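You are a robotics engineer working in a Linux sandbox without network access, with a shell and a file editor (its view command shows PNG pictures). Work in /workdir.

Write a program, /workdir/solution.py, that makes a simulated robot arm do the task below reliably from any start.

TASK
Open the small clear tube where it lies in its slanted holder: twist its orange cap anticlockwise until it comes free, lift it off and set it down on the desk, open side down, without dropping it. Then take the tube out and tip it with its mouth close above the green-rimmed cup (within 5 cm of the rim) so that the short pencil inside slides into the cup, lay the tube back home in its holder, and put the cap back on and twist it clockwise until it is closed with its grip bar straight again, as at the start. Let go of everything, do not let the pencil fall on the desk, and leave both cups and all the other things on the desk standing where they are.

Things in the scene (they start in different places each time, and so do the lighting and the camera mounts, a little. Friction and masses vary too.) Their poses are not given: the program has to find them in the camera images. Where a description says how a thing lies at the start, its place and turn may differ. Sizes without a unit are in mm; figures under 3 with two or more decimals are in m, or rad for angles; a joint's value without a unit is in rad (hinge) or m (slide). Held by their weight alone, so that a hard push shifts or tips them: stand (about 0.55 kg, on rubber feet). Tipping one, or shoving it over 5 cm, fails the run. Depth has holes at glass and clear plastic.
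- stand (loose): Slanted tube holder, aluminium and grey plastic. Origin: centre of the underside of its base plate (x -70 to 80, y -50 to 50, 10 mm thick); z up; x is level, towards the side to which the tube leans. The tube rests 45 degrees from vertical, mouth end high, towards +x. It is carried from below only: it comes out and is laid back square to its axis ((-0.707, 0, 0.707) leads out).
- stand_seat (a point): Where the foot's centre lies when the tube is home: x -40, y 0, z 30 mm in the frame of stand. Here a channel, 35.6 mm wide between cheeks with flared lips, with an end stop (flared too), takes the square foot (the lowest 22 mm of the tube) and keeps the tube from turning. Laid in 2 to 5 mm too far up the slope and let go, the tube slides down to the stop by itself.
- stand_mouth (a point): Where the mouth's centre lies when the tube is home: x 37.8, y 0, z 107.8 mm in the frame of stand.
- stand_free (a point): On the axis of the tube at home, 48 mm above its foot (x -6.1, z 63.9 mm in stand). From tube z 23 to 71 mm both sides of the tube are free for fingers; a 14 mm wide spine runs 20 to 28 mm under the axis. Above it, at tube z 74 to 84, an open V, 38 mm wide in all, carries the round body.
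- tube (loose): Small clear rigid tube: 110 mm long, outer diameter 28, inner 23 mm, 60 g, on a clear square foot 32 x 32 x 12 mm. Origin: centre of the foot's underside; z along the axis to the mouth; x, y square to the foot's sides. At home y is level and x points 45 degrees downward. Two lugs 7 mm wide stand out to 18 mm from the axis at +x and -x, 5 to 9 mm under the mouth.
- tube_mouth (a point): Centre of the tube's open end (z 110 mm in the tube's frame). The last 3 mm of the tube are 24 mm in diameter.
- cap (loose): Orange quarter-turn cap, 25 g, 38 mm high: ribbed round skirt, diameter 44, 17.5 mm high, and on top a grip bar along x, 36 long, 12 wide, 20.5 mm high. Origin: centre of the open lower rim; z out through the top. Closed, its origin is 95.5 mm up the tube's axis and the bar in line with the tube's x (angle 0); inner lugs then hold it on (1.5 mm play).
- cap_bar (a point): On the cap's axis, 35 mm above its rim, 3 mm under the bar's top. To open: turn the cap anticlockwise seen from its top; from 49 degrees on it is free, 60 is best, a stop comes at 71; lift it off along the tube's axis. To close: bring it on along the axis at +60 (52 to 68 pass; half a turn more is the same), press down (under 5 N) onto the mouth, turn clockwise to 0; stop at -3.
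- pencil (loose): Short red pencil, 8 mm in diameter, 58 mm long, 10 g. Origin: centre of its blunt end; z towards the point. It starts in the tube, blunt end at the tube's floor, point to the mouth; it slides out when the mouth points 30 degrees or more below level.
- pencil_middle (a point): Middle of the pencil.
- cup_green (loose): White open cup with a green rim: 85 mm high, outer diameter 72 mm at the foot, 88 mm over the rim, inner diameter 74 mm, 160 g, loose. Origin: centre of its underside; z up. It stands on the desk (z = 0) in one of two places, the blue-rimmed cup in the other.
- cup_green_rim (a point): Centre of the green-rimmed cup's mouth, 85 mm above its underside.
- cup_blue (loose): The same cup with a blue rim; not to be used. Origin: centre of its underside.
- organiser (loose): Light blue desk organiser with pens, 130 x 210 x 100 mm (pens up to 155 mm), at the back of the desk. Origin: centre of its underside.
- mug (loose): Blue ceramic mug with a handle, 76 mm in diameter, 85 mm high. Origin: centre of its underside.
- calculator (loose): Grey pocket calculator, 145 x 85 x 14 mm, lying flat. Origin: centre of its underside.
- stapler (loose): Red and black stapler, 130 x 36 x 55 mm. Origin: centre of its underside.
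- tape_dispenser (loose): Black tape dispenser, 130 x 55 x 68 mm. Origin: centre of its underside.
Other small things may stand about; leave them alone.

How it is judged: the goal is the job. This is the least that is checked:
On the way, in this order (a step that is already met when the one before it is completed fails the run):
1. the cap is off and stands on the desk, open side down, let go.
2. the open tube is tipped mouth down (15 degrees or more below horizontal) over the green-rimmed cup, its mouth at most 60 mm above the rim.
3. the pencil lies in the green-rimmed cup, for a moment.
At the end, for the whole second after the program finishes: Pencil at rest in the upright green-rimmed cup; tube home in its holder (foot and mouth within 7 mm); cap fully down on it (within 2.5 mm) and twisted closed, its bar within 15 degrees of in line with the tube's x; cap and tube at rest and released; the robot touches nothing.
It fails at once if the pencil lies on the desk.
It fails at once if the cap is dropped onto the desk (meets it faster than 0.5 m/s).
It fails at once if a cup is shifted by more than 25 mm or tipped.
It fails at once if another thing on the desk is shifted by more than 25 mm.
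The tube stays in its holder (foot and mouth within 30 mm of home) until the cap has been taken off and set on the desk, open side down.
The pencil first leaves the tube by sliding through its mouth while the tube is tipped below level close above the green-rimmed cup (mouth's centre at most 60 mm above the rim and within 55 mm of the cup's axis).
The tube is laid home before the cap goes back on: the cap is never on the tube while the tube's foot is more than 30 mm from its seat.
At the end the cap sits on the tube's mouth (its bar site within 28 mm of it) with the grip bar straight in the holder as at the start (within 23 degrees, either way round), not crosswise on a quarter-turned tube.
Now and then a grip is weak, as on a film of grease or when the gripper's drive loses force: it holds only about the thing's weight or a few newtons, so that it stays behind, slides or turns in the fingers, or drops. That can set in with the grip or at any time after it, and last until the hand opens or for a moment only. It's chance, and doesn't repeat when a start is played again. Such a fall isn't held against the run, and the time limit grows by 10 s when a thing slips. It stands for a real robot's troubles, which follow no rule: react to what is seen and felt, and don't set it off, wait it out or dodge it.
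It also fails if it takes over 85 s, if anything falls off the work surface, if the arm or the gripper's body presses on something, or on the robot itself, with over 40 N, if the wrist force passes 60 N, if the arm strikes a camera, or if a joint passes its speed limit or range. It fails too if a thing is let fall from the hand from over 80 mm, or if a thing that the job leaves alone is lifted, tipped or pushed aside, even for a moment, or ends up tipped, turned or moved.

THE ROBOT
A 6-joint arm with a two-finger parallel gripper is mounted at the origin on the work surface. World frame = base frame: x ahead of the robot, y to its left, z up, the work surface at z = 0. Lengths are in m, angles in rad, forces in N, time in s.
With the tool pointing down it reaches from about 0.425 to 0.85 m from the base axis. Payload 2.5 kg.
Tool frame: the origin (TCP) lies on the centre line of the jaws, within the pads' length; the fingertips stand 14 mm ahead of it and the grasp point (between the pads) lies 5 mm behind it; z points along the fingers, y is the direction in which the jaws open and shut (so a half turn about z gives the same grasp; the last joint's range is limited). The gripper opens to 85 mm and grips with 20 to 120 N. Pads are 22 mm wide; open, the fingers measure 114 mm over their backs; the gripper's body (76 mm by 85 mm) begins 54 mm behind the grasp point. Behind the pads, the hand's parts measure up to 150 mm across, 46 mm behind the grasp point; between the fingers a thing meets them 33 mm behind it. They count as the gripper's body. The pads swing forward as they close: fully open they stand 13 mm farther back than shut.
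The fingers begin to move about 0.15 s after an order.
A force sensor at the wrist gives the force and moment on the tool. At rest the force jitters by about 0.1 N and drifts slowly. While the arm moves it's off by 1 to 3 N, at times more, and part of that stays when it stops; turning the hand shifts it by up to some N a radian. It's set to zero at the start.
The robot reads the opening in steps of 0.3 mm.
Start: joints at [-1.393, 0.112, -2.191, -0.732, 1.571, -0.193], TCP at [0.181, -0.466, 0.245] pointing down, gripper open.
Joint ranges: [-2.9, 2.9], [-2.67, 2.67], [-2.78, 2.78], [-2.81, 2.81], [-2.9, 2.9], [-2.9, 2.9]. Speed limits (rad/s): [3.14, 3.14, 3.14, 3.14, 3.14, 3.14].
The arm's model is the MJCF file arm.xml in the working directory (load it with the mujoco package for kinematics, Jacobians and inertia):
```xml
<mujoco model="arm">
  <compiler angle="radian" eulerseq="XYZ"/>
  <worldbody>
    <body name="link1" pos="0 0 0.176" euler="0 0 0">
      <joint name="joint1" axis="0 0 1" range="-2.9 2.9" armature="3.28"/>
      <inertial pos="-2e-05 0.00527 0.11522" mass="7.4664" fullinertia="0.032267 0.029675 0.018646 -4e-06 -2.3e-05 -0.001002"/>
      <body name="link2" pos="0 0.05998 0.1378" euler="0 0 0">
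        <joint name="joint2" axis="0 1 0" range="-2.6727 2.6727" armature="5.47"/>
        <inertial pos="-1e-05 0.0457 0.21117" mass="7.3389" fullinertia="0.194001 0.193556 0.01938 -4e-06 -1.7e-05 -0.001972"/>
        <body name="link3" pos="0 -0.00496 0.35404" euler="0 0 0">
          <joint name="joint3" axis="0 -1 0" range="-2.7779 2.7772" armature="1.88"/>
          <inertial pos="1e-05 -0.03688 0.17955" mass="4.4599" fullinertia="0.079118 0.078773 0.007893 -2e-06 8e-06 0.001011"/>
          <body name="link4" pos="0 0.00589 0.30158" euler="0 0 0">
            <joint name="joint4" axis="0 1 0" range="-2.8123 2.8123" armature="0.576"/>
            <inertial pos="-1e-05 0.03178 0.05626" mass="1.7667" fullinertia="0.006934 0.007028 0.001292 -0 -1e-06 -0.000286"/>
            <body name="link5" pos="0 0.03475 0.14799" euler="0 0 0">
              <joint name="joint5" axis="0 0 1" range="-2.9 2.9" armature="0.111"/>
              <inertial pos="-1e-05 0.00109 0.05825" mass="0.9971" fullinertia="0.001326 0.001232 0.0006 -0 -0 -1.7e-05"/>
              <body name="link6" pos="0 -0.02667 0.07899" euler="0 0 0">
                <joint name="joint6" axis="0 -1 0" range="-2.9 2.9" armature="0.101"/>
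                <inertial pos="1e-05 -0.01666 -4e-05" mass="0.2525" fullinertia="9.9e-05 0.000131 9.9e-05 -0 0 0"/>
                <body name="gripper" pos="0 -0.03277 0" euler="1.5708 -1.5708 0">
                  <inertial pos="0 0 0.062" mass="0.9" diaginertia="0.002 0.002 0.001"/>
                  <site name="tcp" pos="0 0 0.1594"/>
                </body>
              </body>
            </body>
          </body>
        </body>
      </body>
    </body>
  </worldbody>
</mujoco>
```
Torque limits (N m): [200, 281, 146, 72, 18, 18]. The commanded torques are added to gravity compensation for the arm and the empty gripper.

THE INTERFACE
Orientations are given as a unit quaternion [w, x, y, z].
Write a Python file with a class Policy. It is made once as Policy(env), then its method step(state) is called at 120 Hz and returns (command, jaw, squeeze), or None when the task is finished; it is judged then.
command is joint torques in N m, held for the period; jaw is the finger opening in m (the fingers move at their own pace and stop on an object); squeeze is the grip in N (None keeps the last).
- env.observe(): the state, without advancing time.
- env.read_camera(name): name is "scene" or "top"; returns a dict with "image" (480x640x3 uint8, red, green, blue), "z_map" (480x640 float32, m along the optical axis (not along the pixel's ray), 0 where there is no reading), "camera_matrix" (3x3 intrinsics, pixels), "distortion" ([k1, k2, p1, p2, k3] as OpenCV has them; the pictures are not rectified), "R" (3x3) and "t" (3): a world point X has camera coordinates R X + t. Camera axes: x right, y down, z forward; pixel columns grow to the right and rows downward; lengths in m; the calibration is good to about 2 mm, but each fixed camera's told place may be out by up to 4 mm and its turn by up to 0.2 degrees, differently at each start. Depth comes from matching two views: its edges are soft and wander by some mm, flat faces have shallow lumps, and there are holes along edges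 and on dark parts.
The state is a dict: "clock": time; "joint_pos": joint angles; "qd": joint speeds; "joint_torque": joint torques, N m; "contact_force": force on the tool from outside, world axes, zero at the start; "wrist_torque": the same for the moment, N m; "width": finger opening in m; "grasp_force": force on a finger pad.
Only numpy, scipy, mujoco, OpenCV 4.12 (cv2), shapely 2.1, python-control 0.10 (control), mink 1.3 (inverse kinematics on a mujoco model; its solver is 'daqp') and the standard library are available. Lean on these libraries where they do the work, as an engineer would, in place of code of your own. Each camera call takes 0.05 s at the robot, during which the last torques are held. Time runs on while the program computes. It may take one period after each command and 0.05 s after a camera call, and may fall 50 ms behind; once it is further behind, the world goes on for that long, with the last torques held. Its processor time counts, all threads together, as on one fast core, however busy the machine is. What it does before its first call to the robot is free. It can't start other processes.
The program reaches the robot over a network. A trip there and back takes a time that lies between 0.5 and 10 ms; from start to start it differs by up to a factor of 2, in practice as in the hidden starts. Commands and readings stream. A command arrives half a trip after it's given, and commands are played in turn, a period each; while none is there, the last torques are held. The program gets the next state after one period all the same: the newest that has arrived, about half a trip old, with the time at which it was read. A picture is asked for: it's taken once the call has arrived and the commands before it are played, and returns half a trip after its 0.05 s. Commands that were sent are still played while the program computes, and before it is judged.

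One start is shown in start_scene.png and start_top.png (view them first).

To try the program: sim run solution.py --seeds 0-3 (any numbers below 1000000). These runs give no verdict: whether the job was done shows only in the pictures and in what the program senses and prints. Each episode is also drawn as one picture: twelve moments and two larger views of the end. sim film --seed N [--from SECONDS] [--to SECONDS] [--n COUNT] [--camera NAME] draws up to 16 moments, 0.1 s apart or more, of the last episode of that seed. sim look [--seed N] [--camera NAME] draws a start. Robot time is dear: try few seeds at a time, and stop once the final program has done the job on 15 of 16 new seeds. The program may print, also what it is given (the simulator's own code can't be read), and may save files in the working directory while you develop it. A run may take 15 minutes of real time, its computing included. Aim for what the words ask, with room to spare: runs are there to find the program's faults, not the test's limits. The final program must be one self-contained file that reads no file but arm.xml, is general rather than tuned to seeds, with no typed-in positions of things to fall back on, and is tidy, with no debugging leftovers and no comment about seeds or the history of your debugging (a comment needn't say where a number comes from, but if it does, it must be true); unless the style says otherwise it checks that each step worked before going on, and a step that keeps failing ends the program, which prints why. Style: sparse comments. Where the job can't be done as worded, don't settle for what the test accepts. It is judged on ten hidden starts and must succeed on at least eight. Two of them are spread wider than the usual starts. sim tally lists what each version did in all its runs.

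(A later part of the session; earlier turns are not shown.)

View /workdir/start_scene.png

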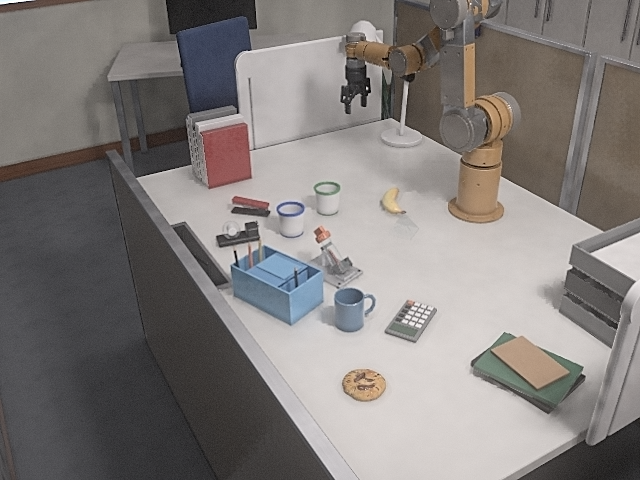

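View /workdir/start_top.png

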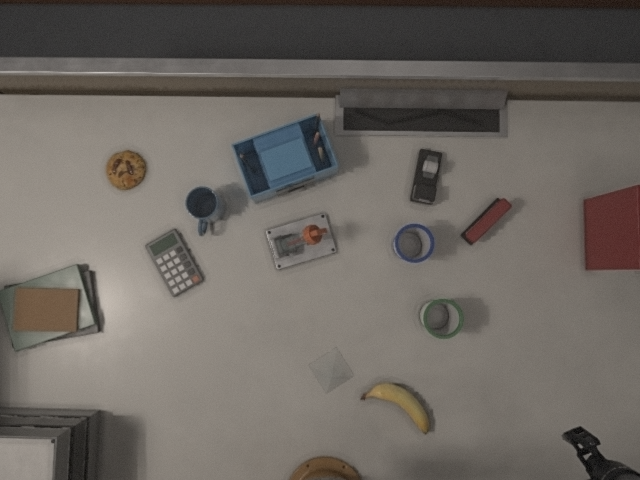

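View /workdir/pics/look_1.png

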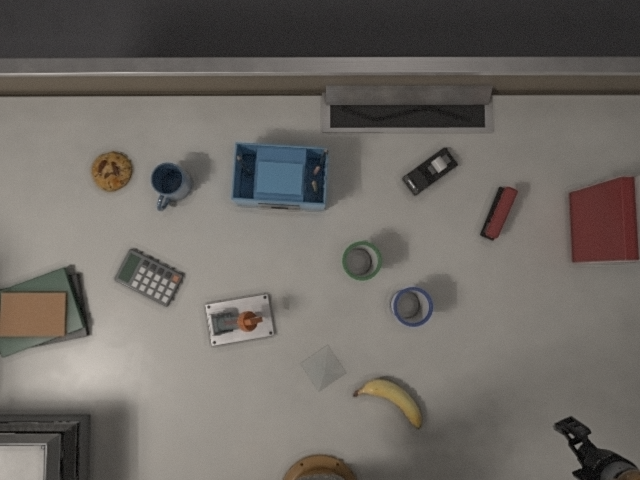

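```bash
cd /workdir; sim run dev/sysid.py --seeds 1; cat > dev/p1.py <<'E'
import pickle,numpy as np,matplotlib.pyplot as plt,sys,cv2
sys.path.insert(0,'dev');from sysid import *
L,P=pickle.load(open('data/id.pkl','rb'));g=lambda k:np.array([l[k] for l in L]);t=g('clock')
f,a=plt.subplots(7,1,figsize=(19,19),sharex=True)
a[0].plot(t,(g('ref')-g('joint_pos'))*1e3);a[0].legend('123456');a[1].plot(t,g('qd'));a[2].plot(t,g('tau'));a[3].plot(t,g('contact_force'));a[4].plot(t,g('wrist_torque'))
a[5].plot(t,g('width'),t,g('jaw'),t,g('grasp_force')/1e3);a[6].plot(t,[1e3*(fk(l['ref'])[0]-fk(l['joint_pos'])[0]) for l in L])
for x in a:x.grid()
plt.tight_layout();plt.savefig('pics/a.png')
cv2.imwrite('pics/b.png',np.vstack([np.hstack([p[1][n]['image'] for p in P]) for n in('top','scene')])[...,::-1]);print(np.unique(np.diff(t).round(4),return_counts=True))
E
python dev/p1.py
```

View /workdir/pics/a.png

View /workdir/pics/b.png

```text
seed 1: ran (23.68 s, 0.07 s of it while the program computed)
  peaks (forces smoothed over 0.04 s; joint_speed as a share of its limit): {'wrist_N': 5.35, 'joint_speed': 0.66}
  printed:
    0.03 0.013374999999999984 [ 0.45003498 -0.05003683  0.01355481]
    0 0.013874999999999985 [ 0.45001118 -0.05002737  0.01403542]
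    0.06 0.00874999999999998 [ 0.45002458 -0.05002876  0.00892147]
seed 1 drawn, picture: /workdir/pics/film_11_1.png
1 run
(array([0.0083, 0.0084, 0.1084, 0.1167]), array([1759,  877,    1,    2]))
```

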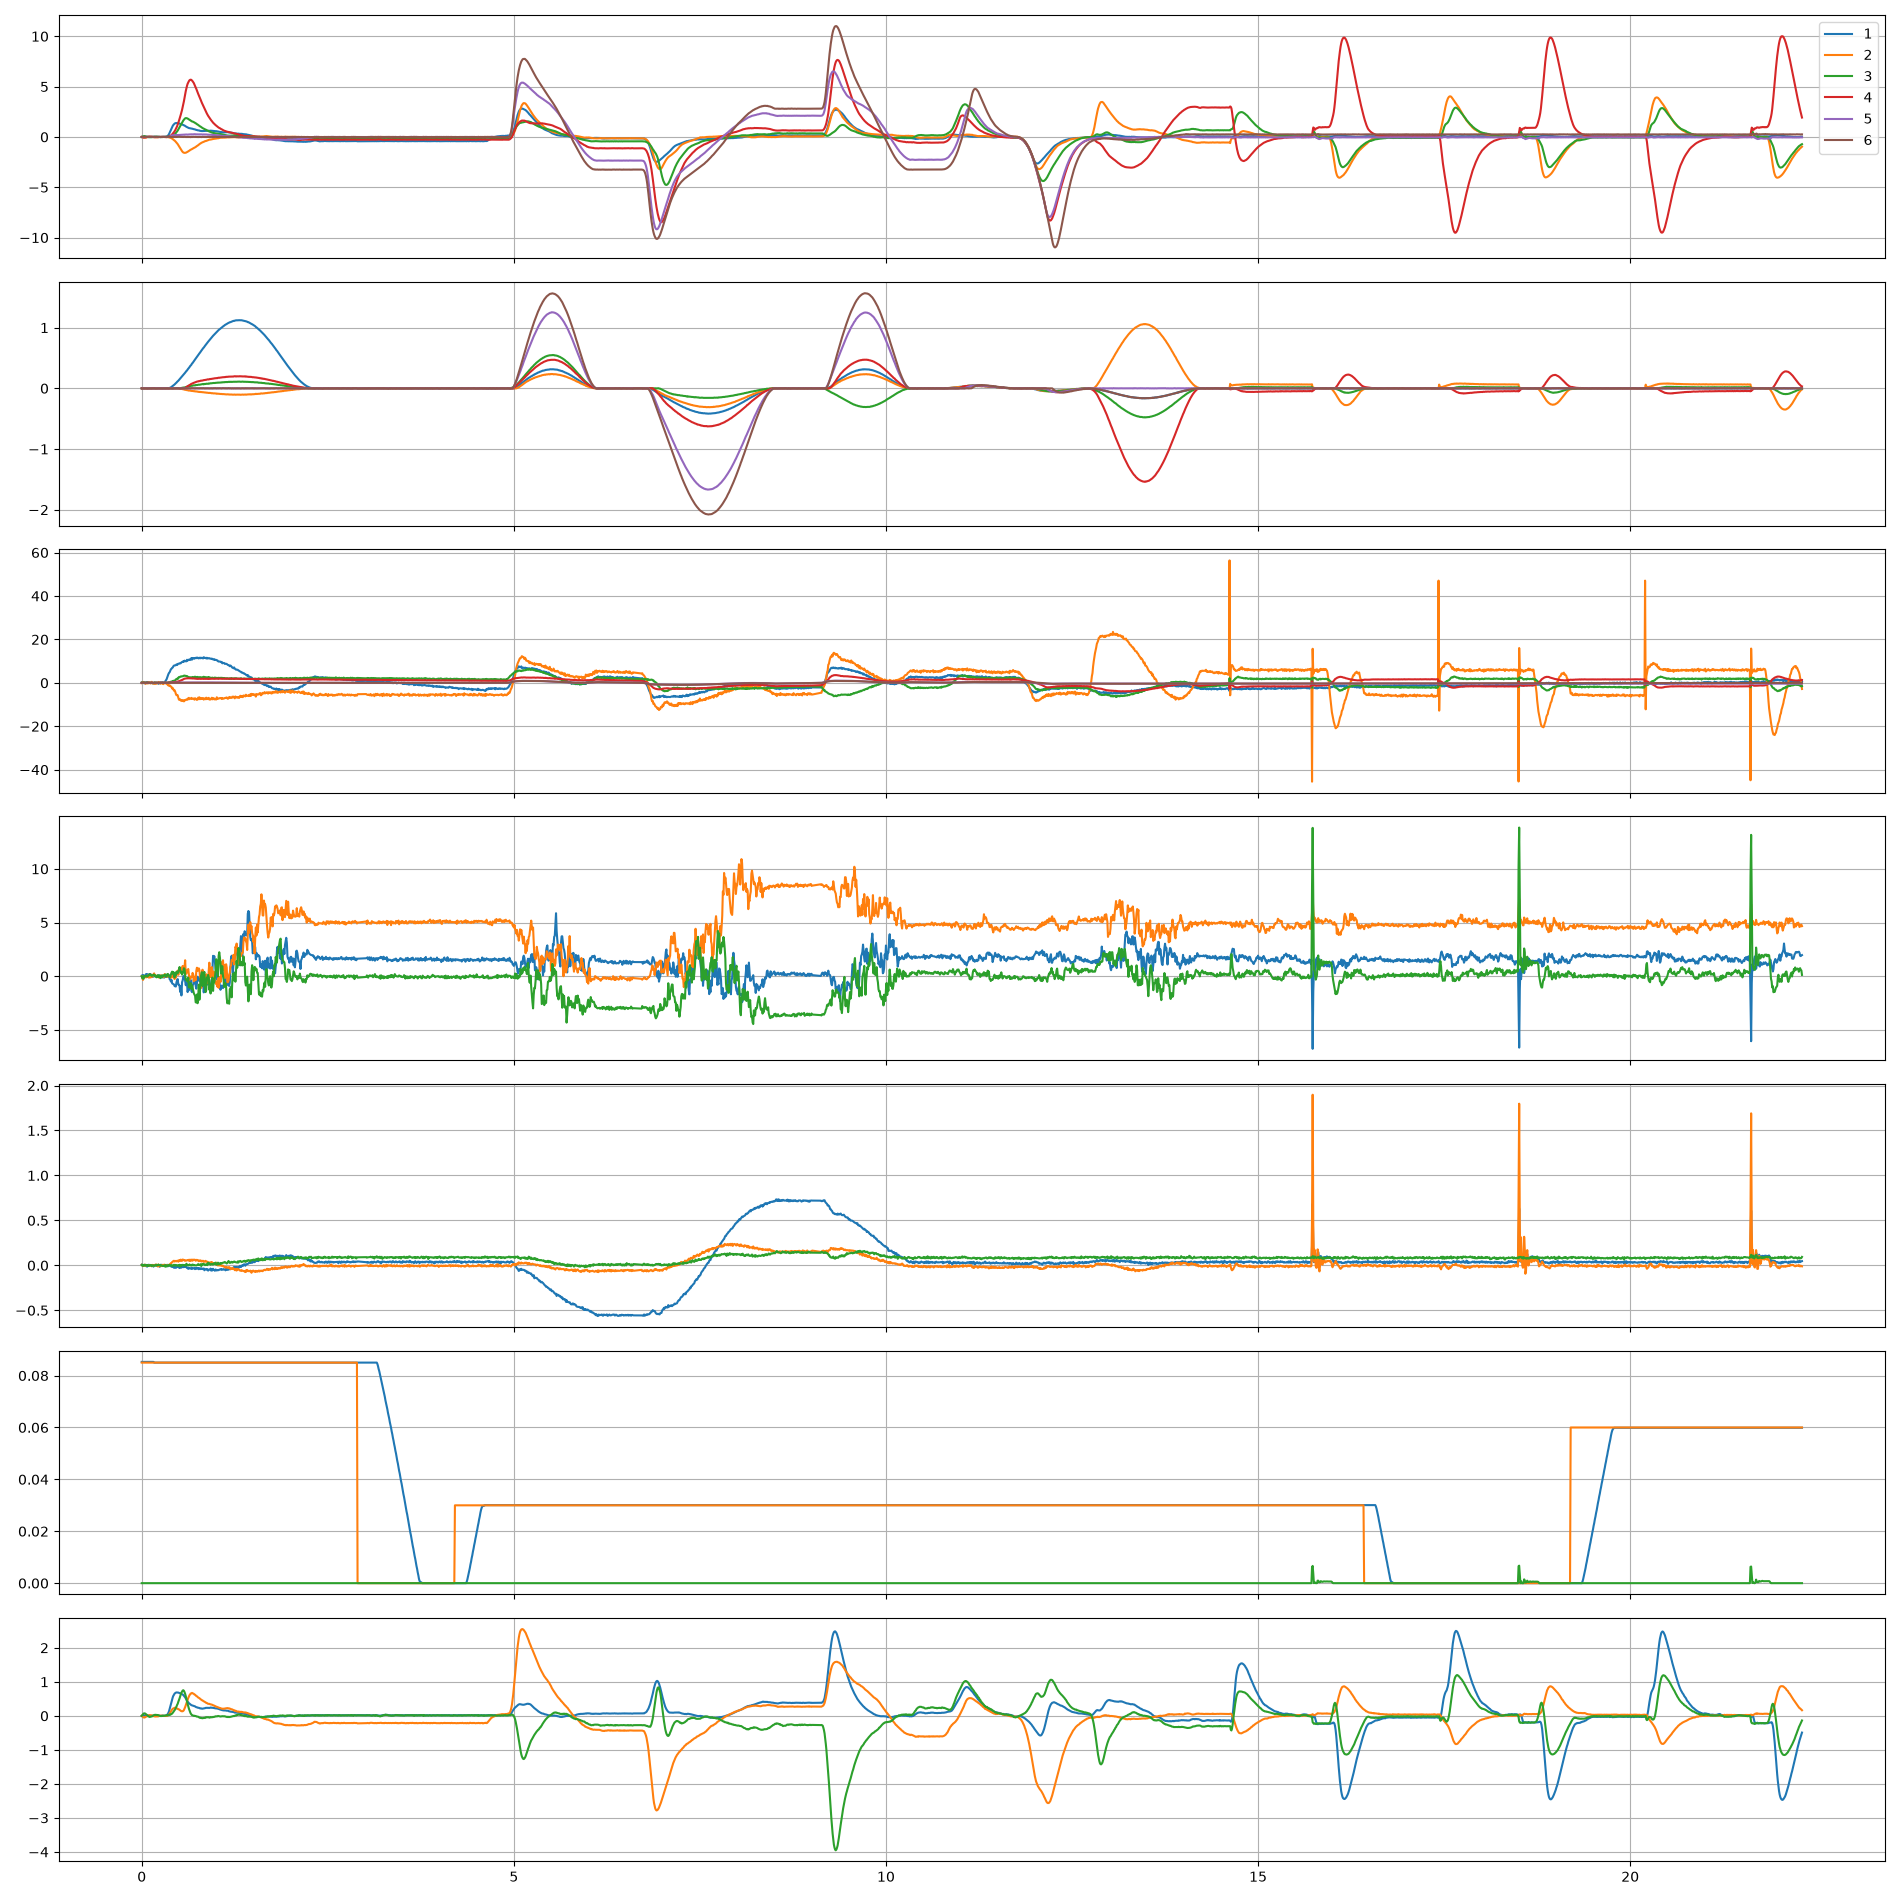

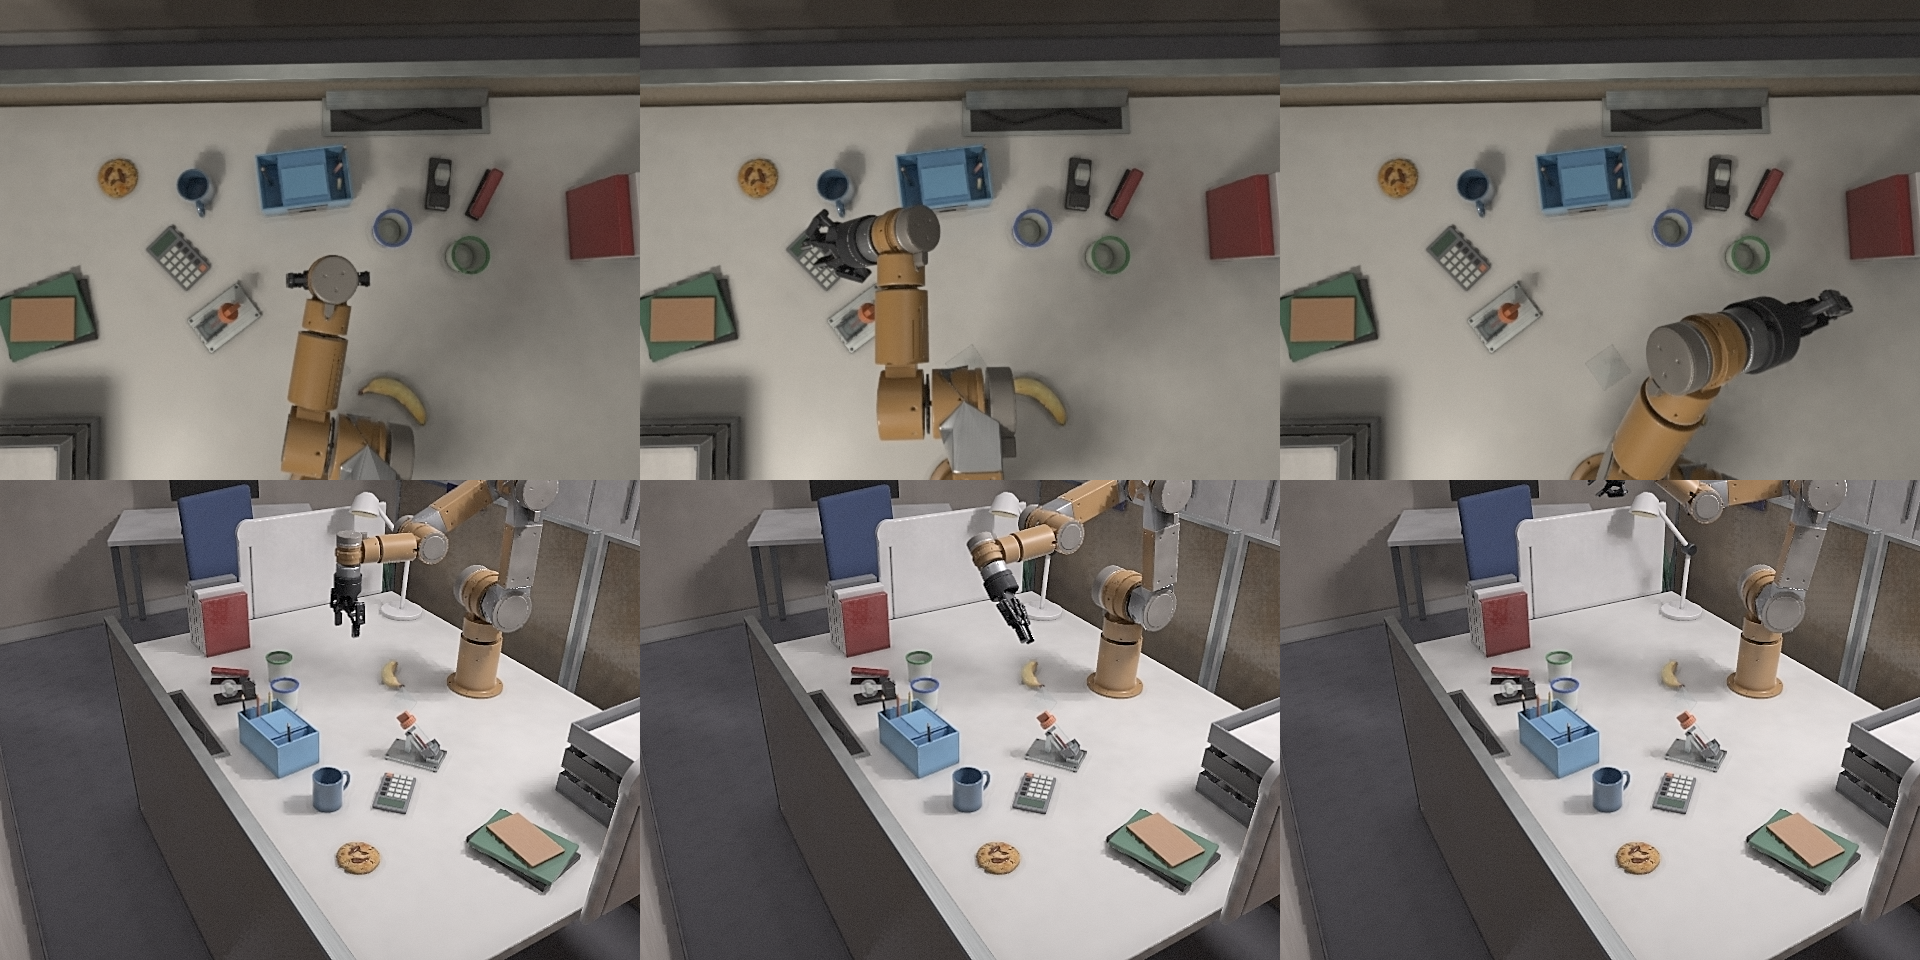

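```bash
cd /workdir; cat > dev/p2.py <<'E'
import pickle,numpy as np,matplotlib.pyplot as plt,sys,cv2
from scipy.signal import savgol_filter as sg
sys.path.insert(0,'dev');from sysid import *
np.set_printoptions(precision=3,suppress=True)
L,P=pickle.load(open('data/id.pkl','rb'));g=lambda k:np.array([l[k] for l in L]);t=g('clock')
q,qd,tau=g('joint_pos'),g('qd'),g('tau');qdd=sg(qd,9,2,deriv=1,delta=DT,axis=0);R=[]
for i in range(len(t)):
    d.qpos[:]=q[i];d.qvel[:]=qd[i];mujoco.mj_forward(m,d);d.qacc[:]=qdd[i];x=np.zeros(6);mujoco.mj_mulM(m,d,x,d.qacc);R.append(x+d.qfrc_bias)
M=np.zeros((6,6));mujoco.mj_fullM(m,M,d.qM) if hasattr(d,'qM') else 0;print(M)
r=np.roll(sg(tau,9,2,axis=0),1,0)-R
f,a=plt.subplots(4,3,figsize=(19,16));a=a.ravel();ok=t<14.4
for j in range(6):
    a[j].plot(qd[ok,j],r[ok,j],'.',ms=2);k=ok&(abs(qd[:,j])>.02)
    print(j,np.linalg.lstsq(np.c_[np.sign(qd[k,j]),qd[k,j],np.ones(k.sum())],r[k,j])[0])
k=(t>14.3)&(t<16.6);a[6].plot(t[k],g('contact_force')[k]);a[7].plot(t[k],g('wrist_torque')[k]);a[7].set_ylim(-.1,.2);a[8].plot(t[k],g('joint_torque')[k]-g('joint_torque')[k][0])
k=(t>15.65)&(t<15.9);a[9].plot(t[k],g('contact_force')[k],'.-');a[10].plot(t[k],g('wrist_torque')[k],'.-');a[11].plot(t[k],qd[k]*10,'.-',t[k],tau[k,1]/50,'k.-')
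for lo,hi in((3.2,4.8),(14.9,15.6),(10.8,12.6)):
    k=(t>lo)&(t<hi);print(g('contact_force')[k].std(0),g('wrist_torque')[k].std(0))
plt.tight_layout();plt.savefig('pics/a.png')
E
python dev/p2.py; for s in $(seq 10 39); do sim look --seed $s --camera top; done | tail -1; python - <<'E'
import cv2,numpy as np,glob,re
fs=sorted(glob.glob('/workdir/pics/look_*.png'),key=lambda f:int(re.findall(r'\d+',f)[-1]))[1:]
I=[cv2.imread(f)[110:430,130:514] for f in fs]
cv2.imwrite('/workdir/pics/b.png',np.vstack([np.hstack(I[i*5:i*5+5]) for i in range(6)]))
E
```

View /workdir/pics/a.png

View /workdir/pics/b.png

```text
picture: /workdir/pics/look_31.png
Traceback (most recent call last):
  File "/workdir/dev/p2.py", line 9, in <module>
    M=np.zeros((6,6));mujoco.mj_fullM(m,M,d.qM) if hasattr(d,'qM') else 0;print(M)
                      ~~~~~~~~~~~~~~~^^^^^^^^^^
TypeError: mj_fullM(): incompatible function arguments. The following argument types are supported:
    1. (m: mujoco._structs.MjModel, d: mujoco._structs.MjData, dst: typing.Annotated[numpy.typing.NDArray[numpy.float64], "[m, n]", "flags.writeable", "flags.c_contiguous"]) -> None

Invoked with: <mujoco._structs.MjModel object at 0x7f738b27a470>, array([[0., 0., 0., 0., 0., 0.],
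       [0., 0., 0., 0., 0., 0.],
       [0., 0., 0., 0., 0., 0.],
       [0., 0., 0., 0., 0., 0.],
       [0., 0., 0., 0., 0., 0.],
       [0., 0., 0., 0., 0., 0.]]), array([ 4.526,  6.923, -0.079,  2.602, -0.302, -0.134,  0.708, -0.137,
        0.262,  0.011,  0.127,  0.   , -0.   ,  0.   ,  0.053,  0.102,
        0.   ,  0.   , -0.   ,  0.   , -0.001])
```

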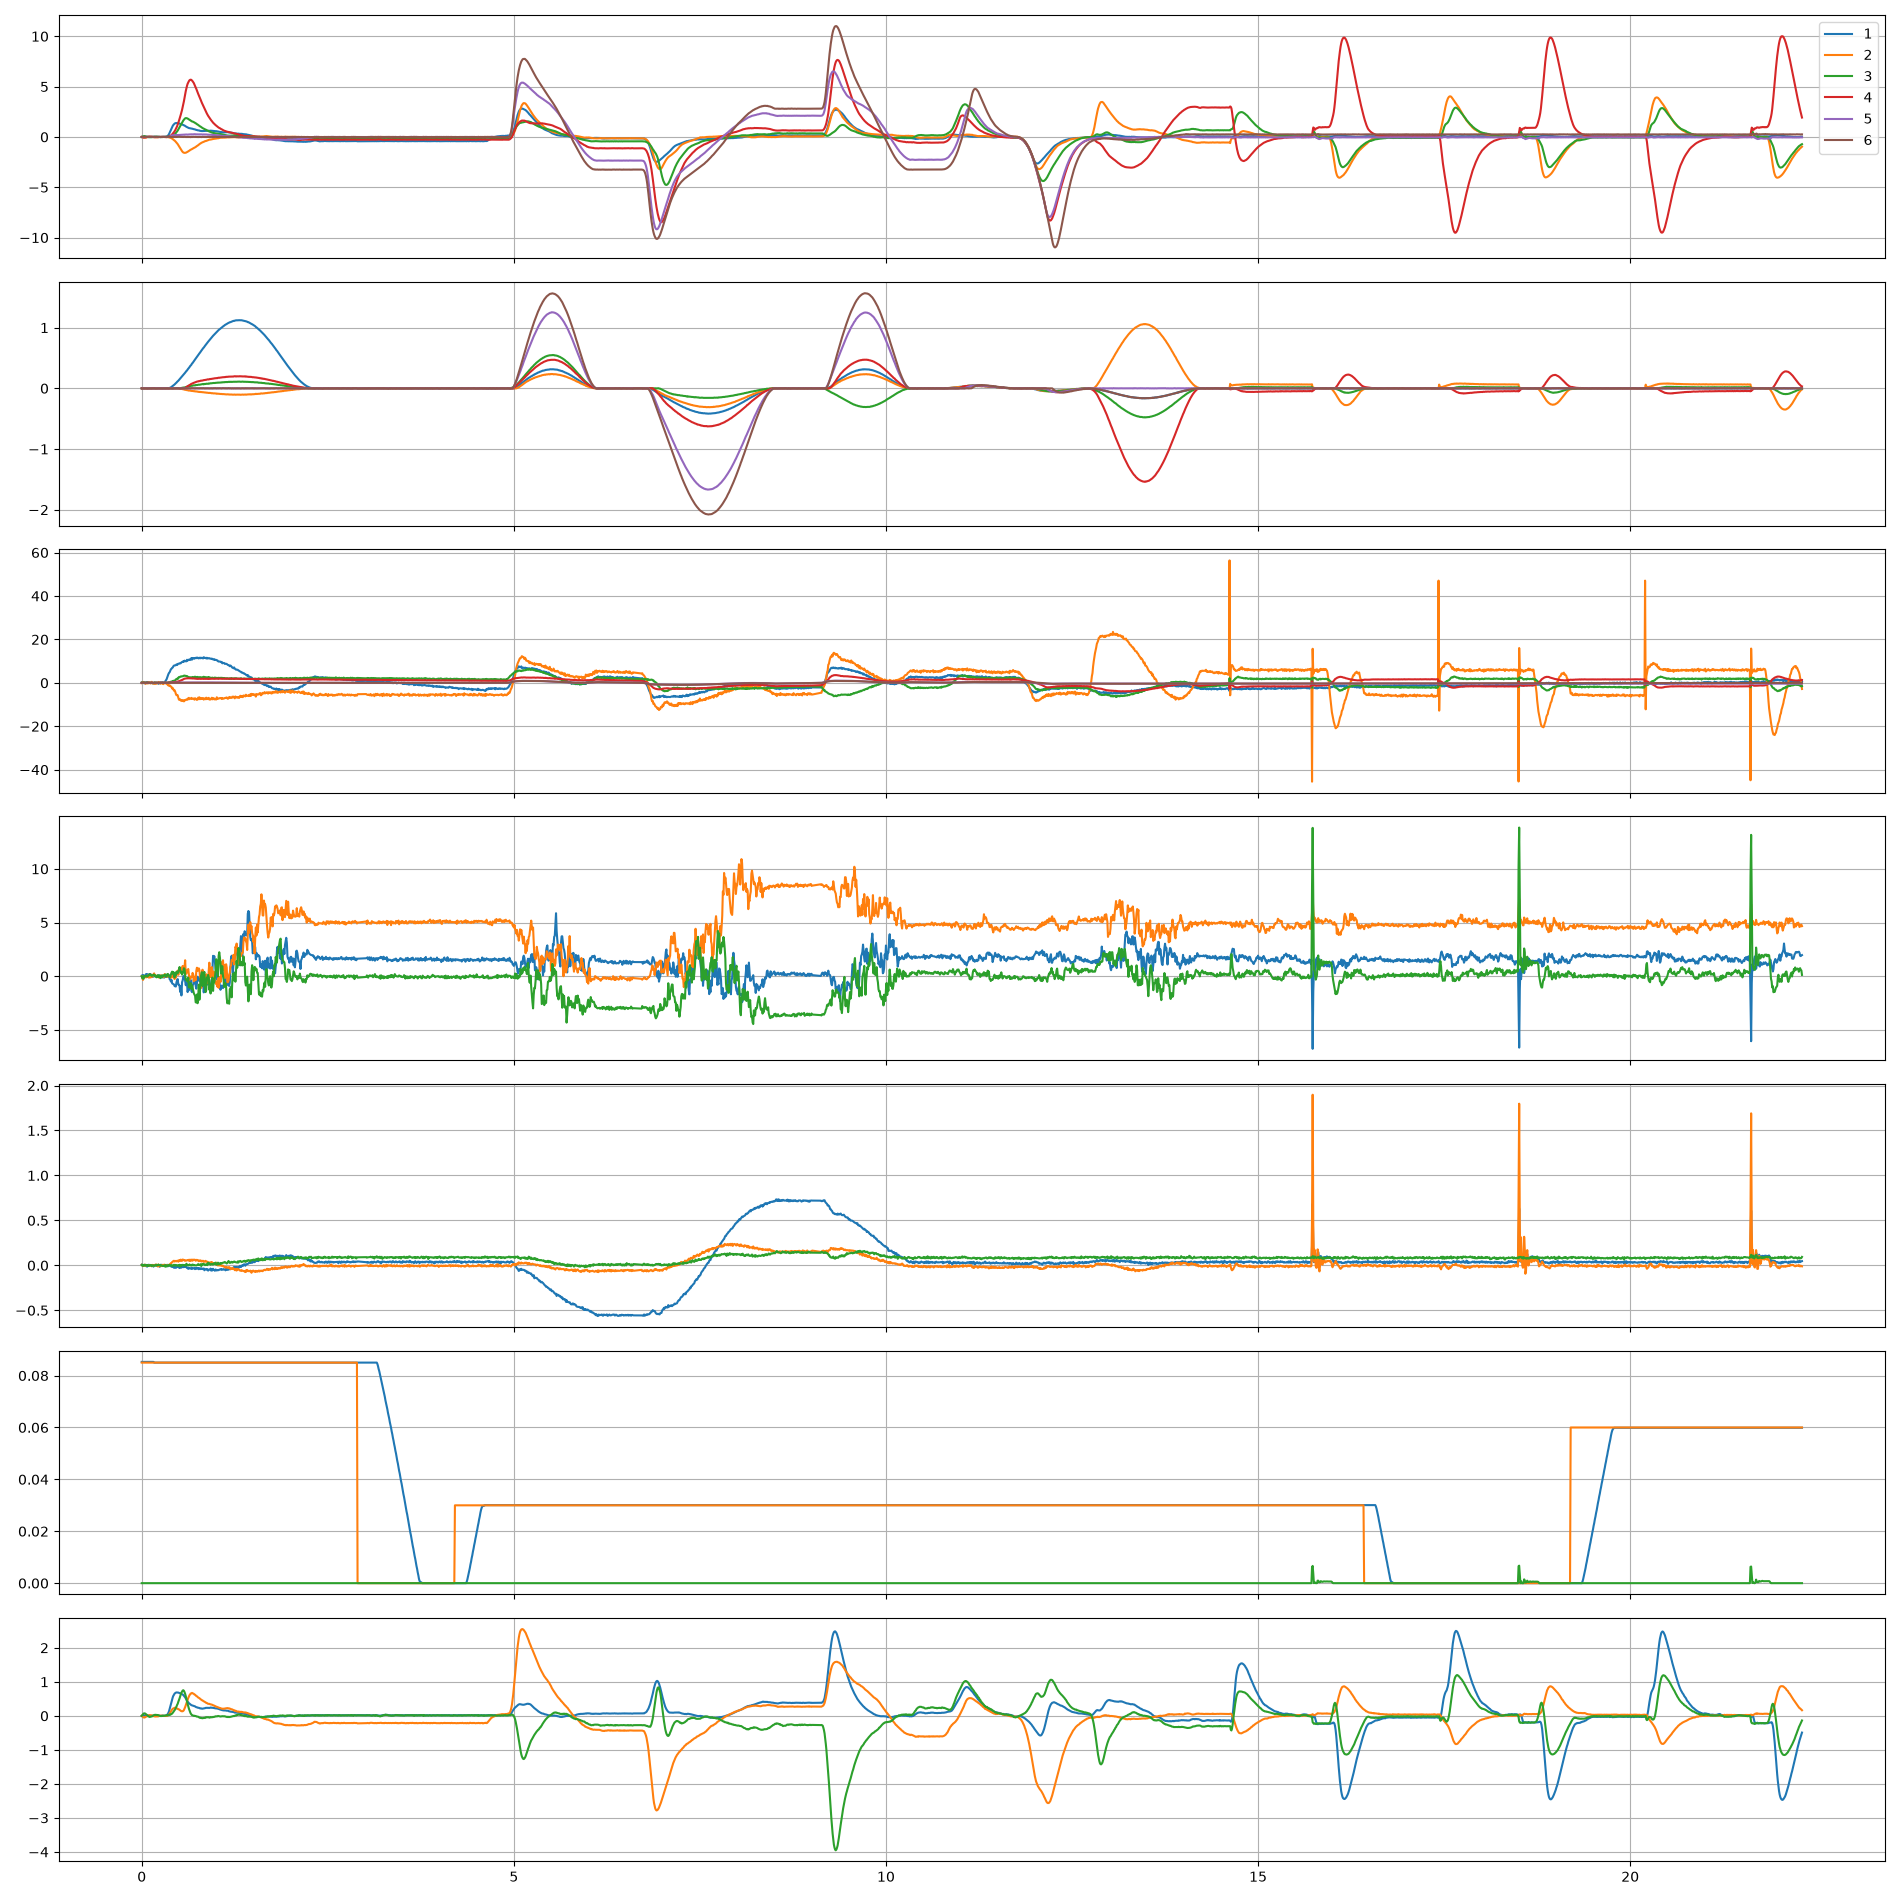

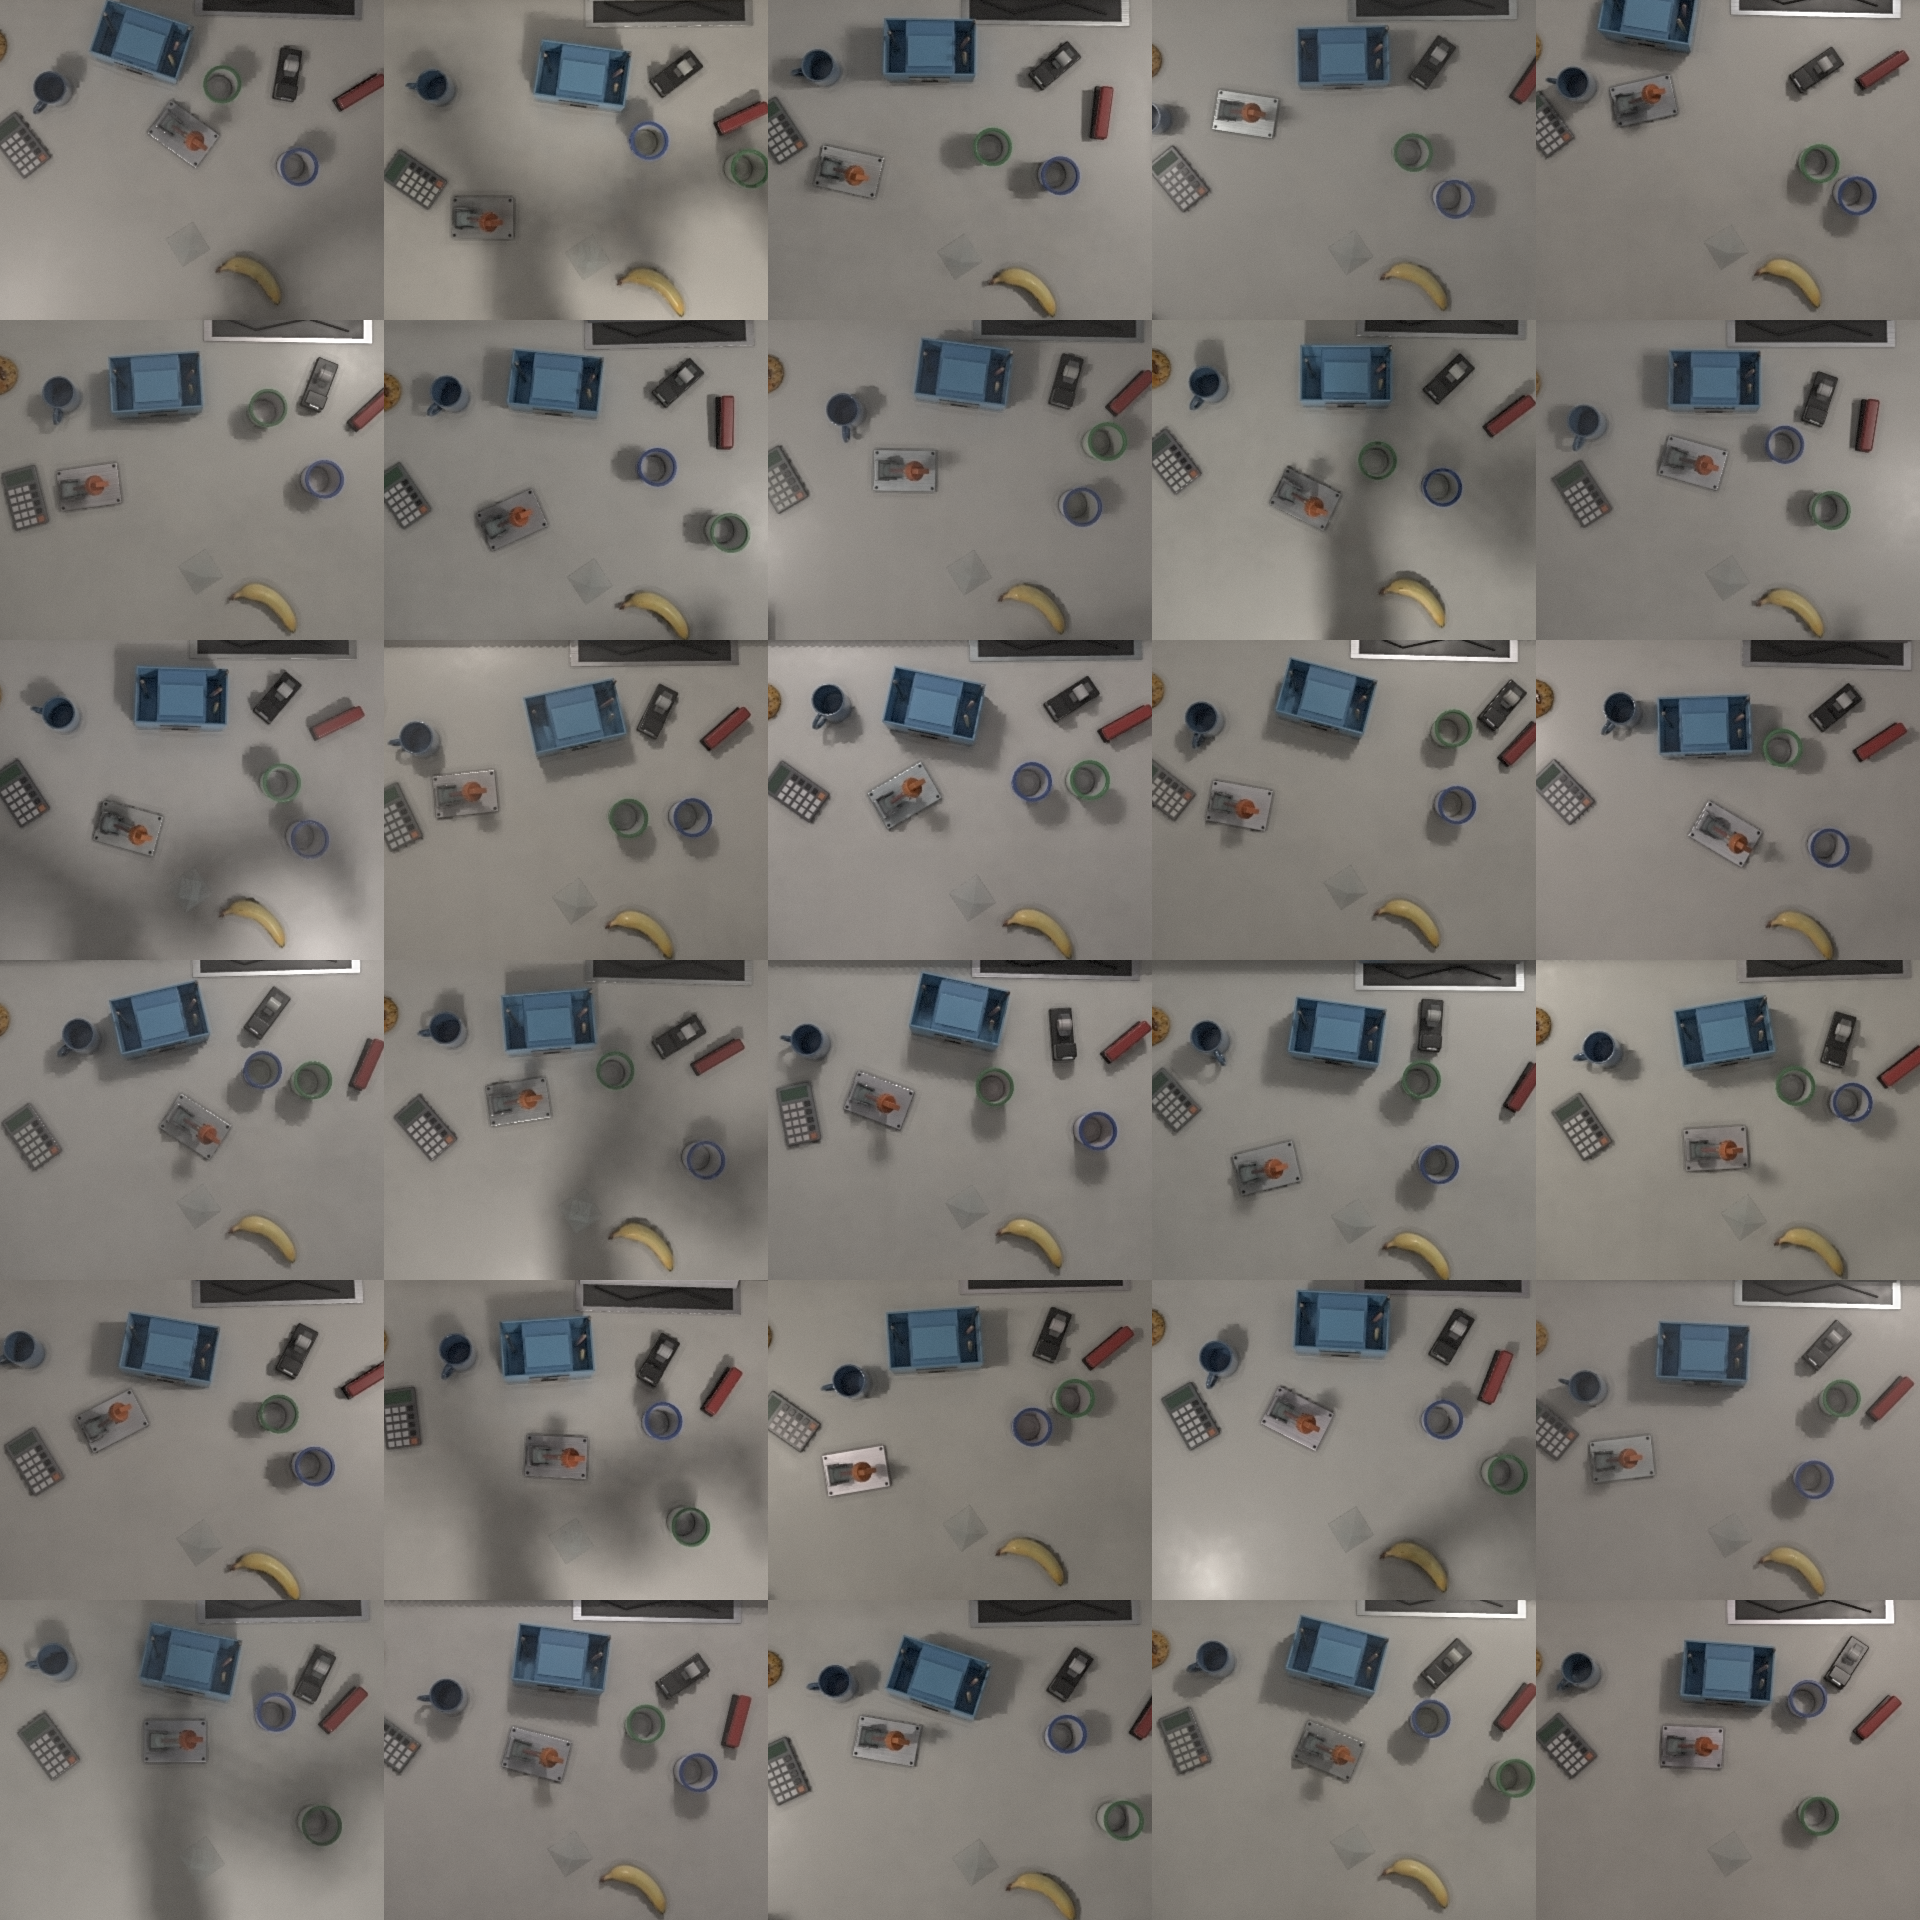

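```bash
cd /workdir; sed -i '/mj_fullM/d' dev/p2.py; python dev/p2.py
```

View /workdir/pics/a.png

```text
0 [ 2.735  2.632 -0.003]
1 [5.473 4.141 0.003]
2 [2.374 1.535 0.014]
3 [1.579 1.066 0.003]
4 [0.342 0.221 0.   ]
5 [0.351 0.179 0.   ]
[0.093 0.095 0.083] [0.005 0.005 0.005]
[0.22  0.292 0.289] [0.005 0.006 0.005]
[0.262 0.309 0.333] [0.007 0.009 0.006]
```

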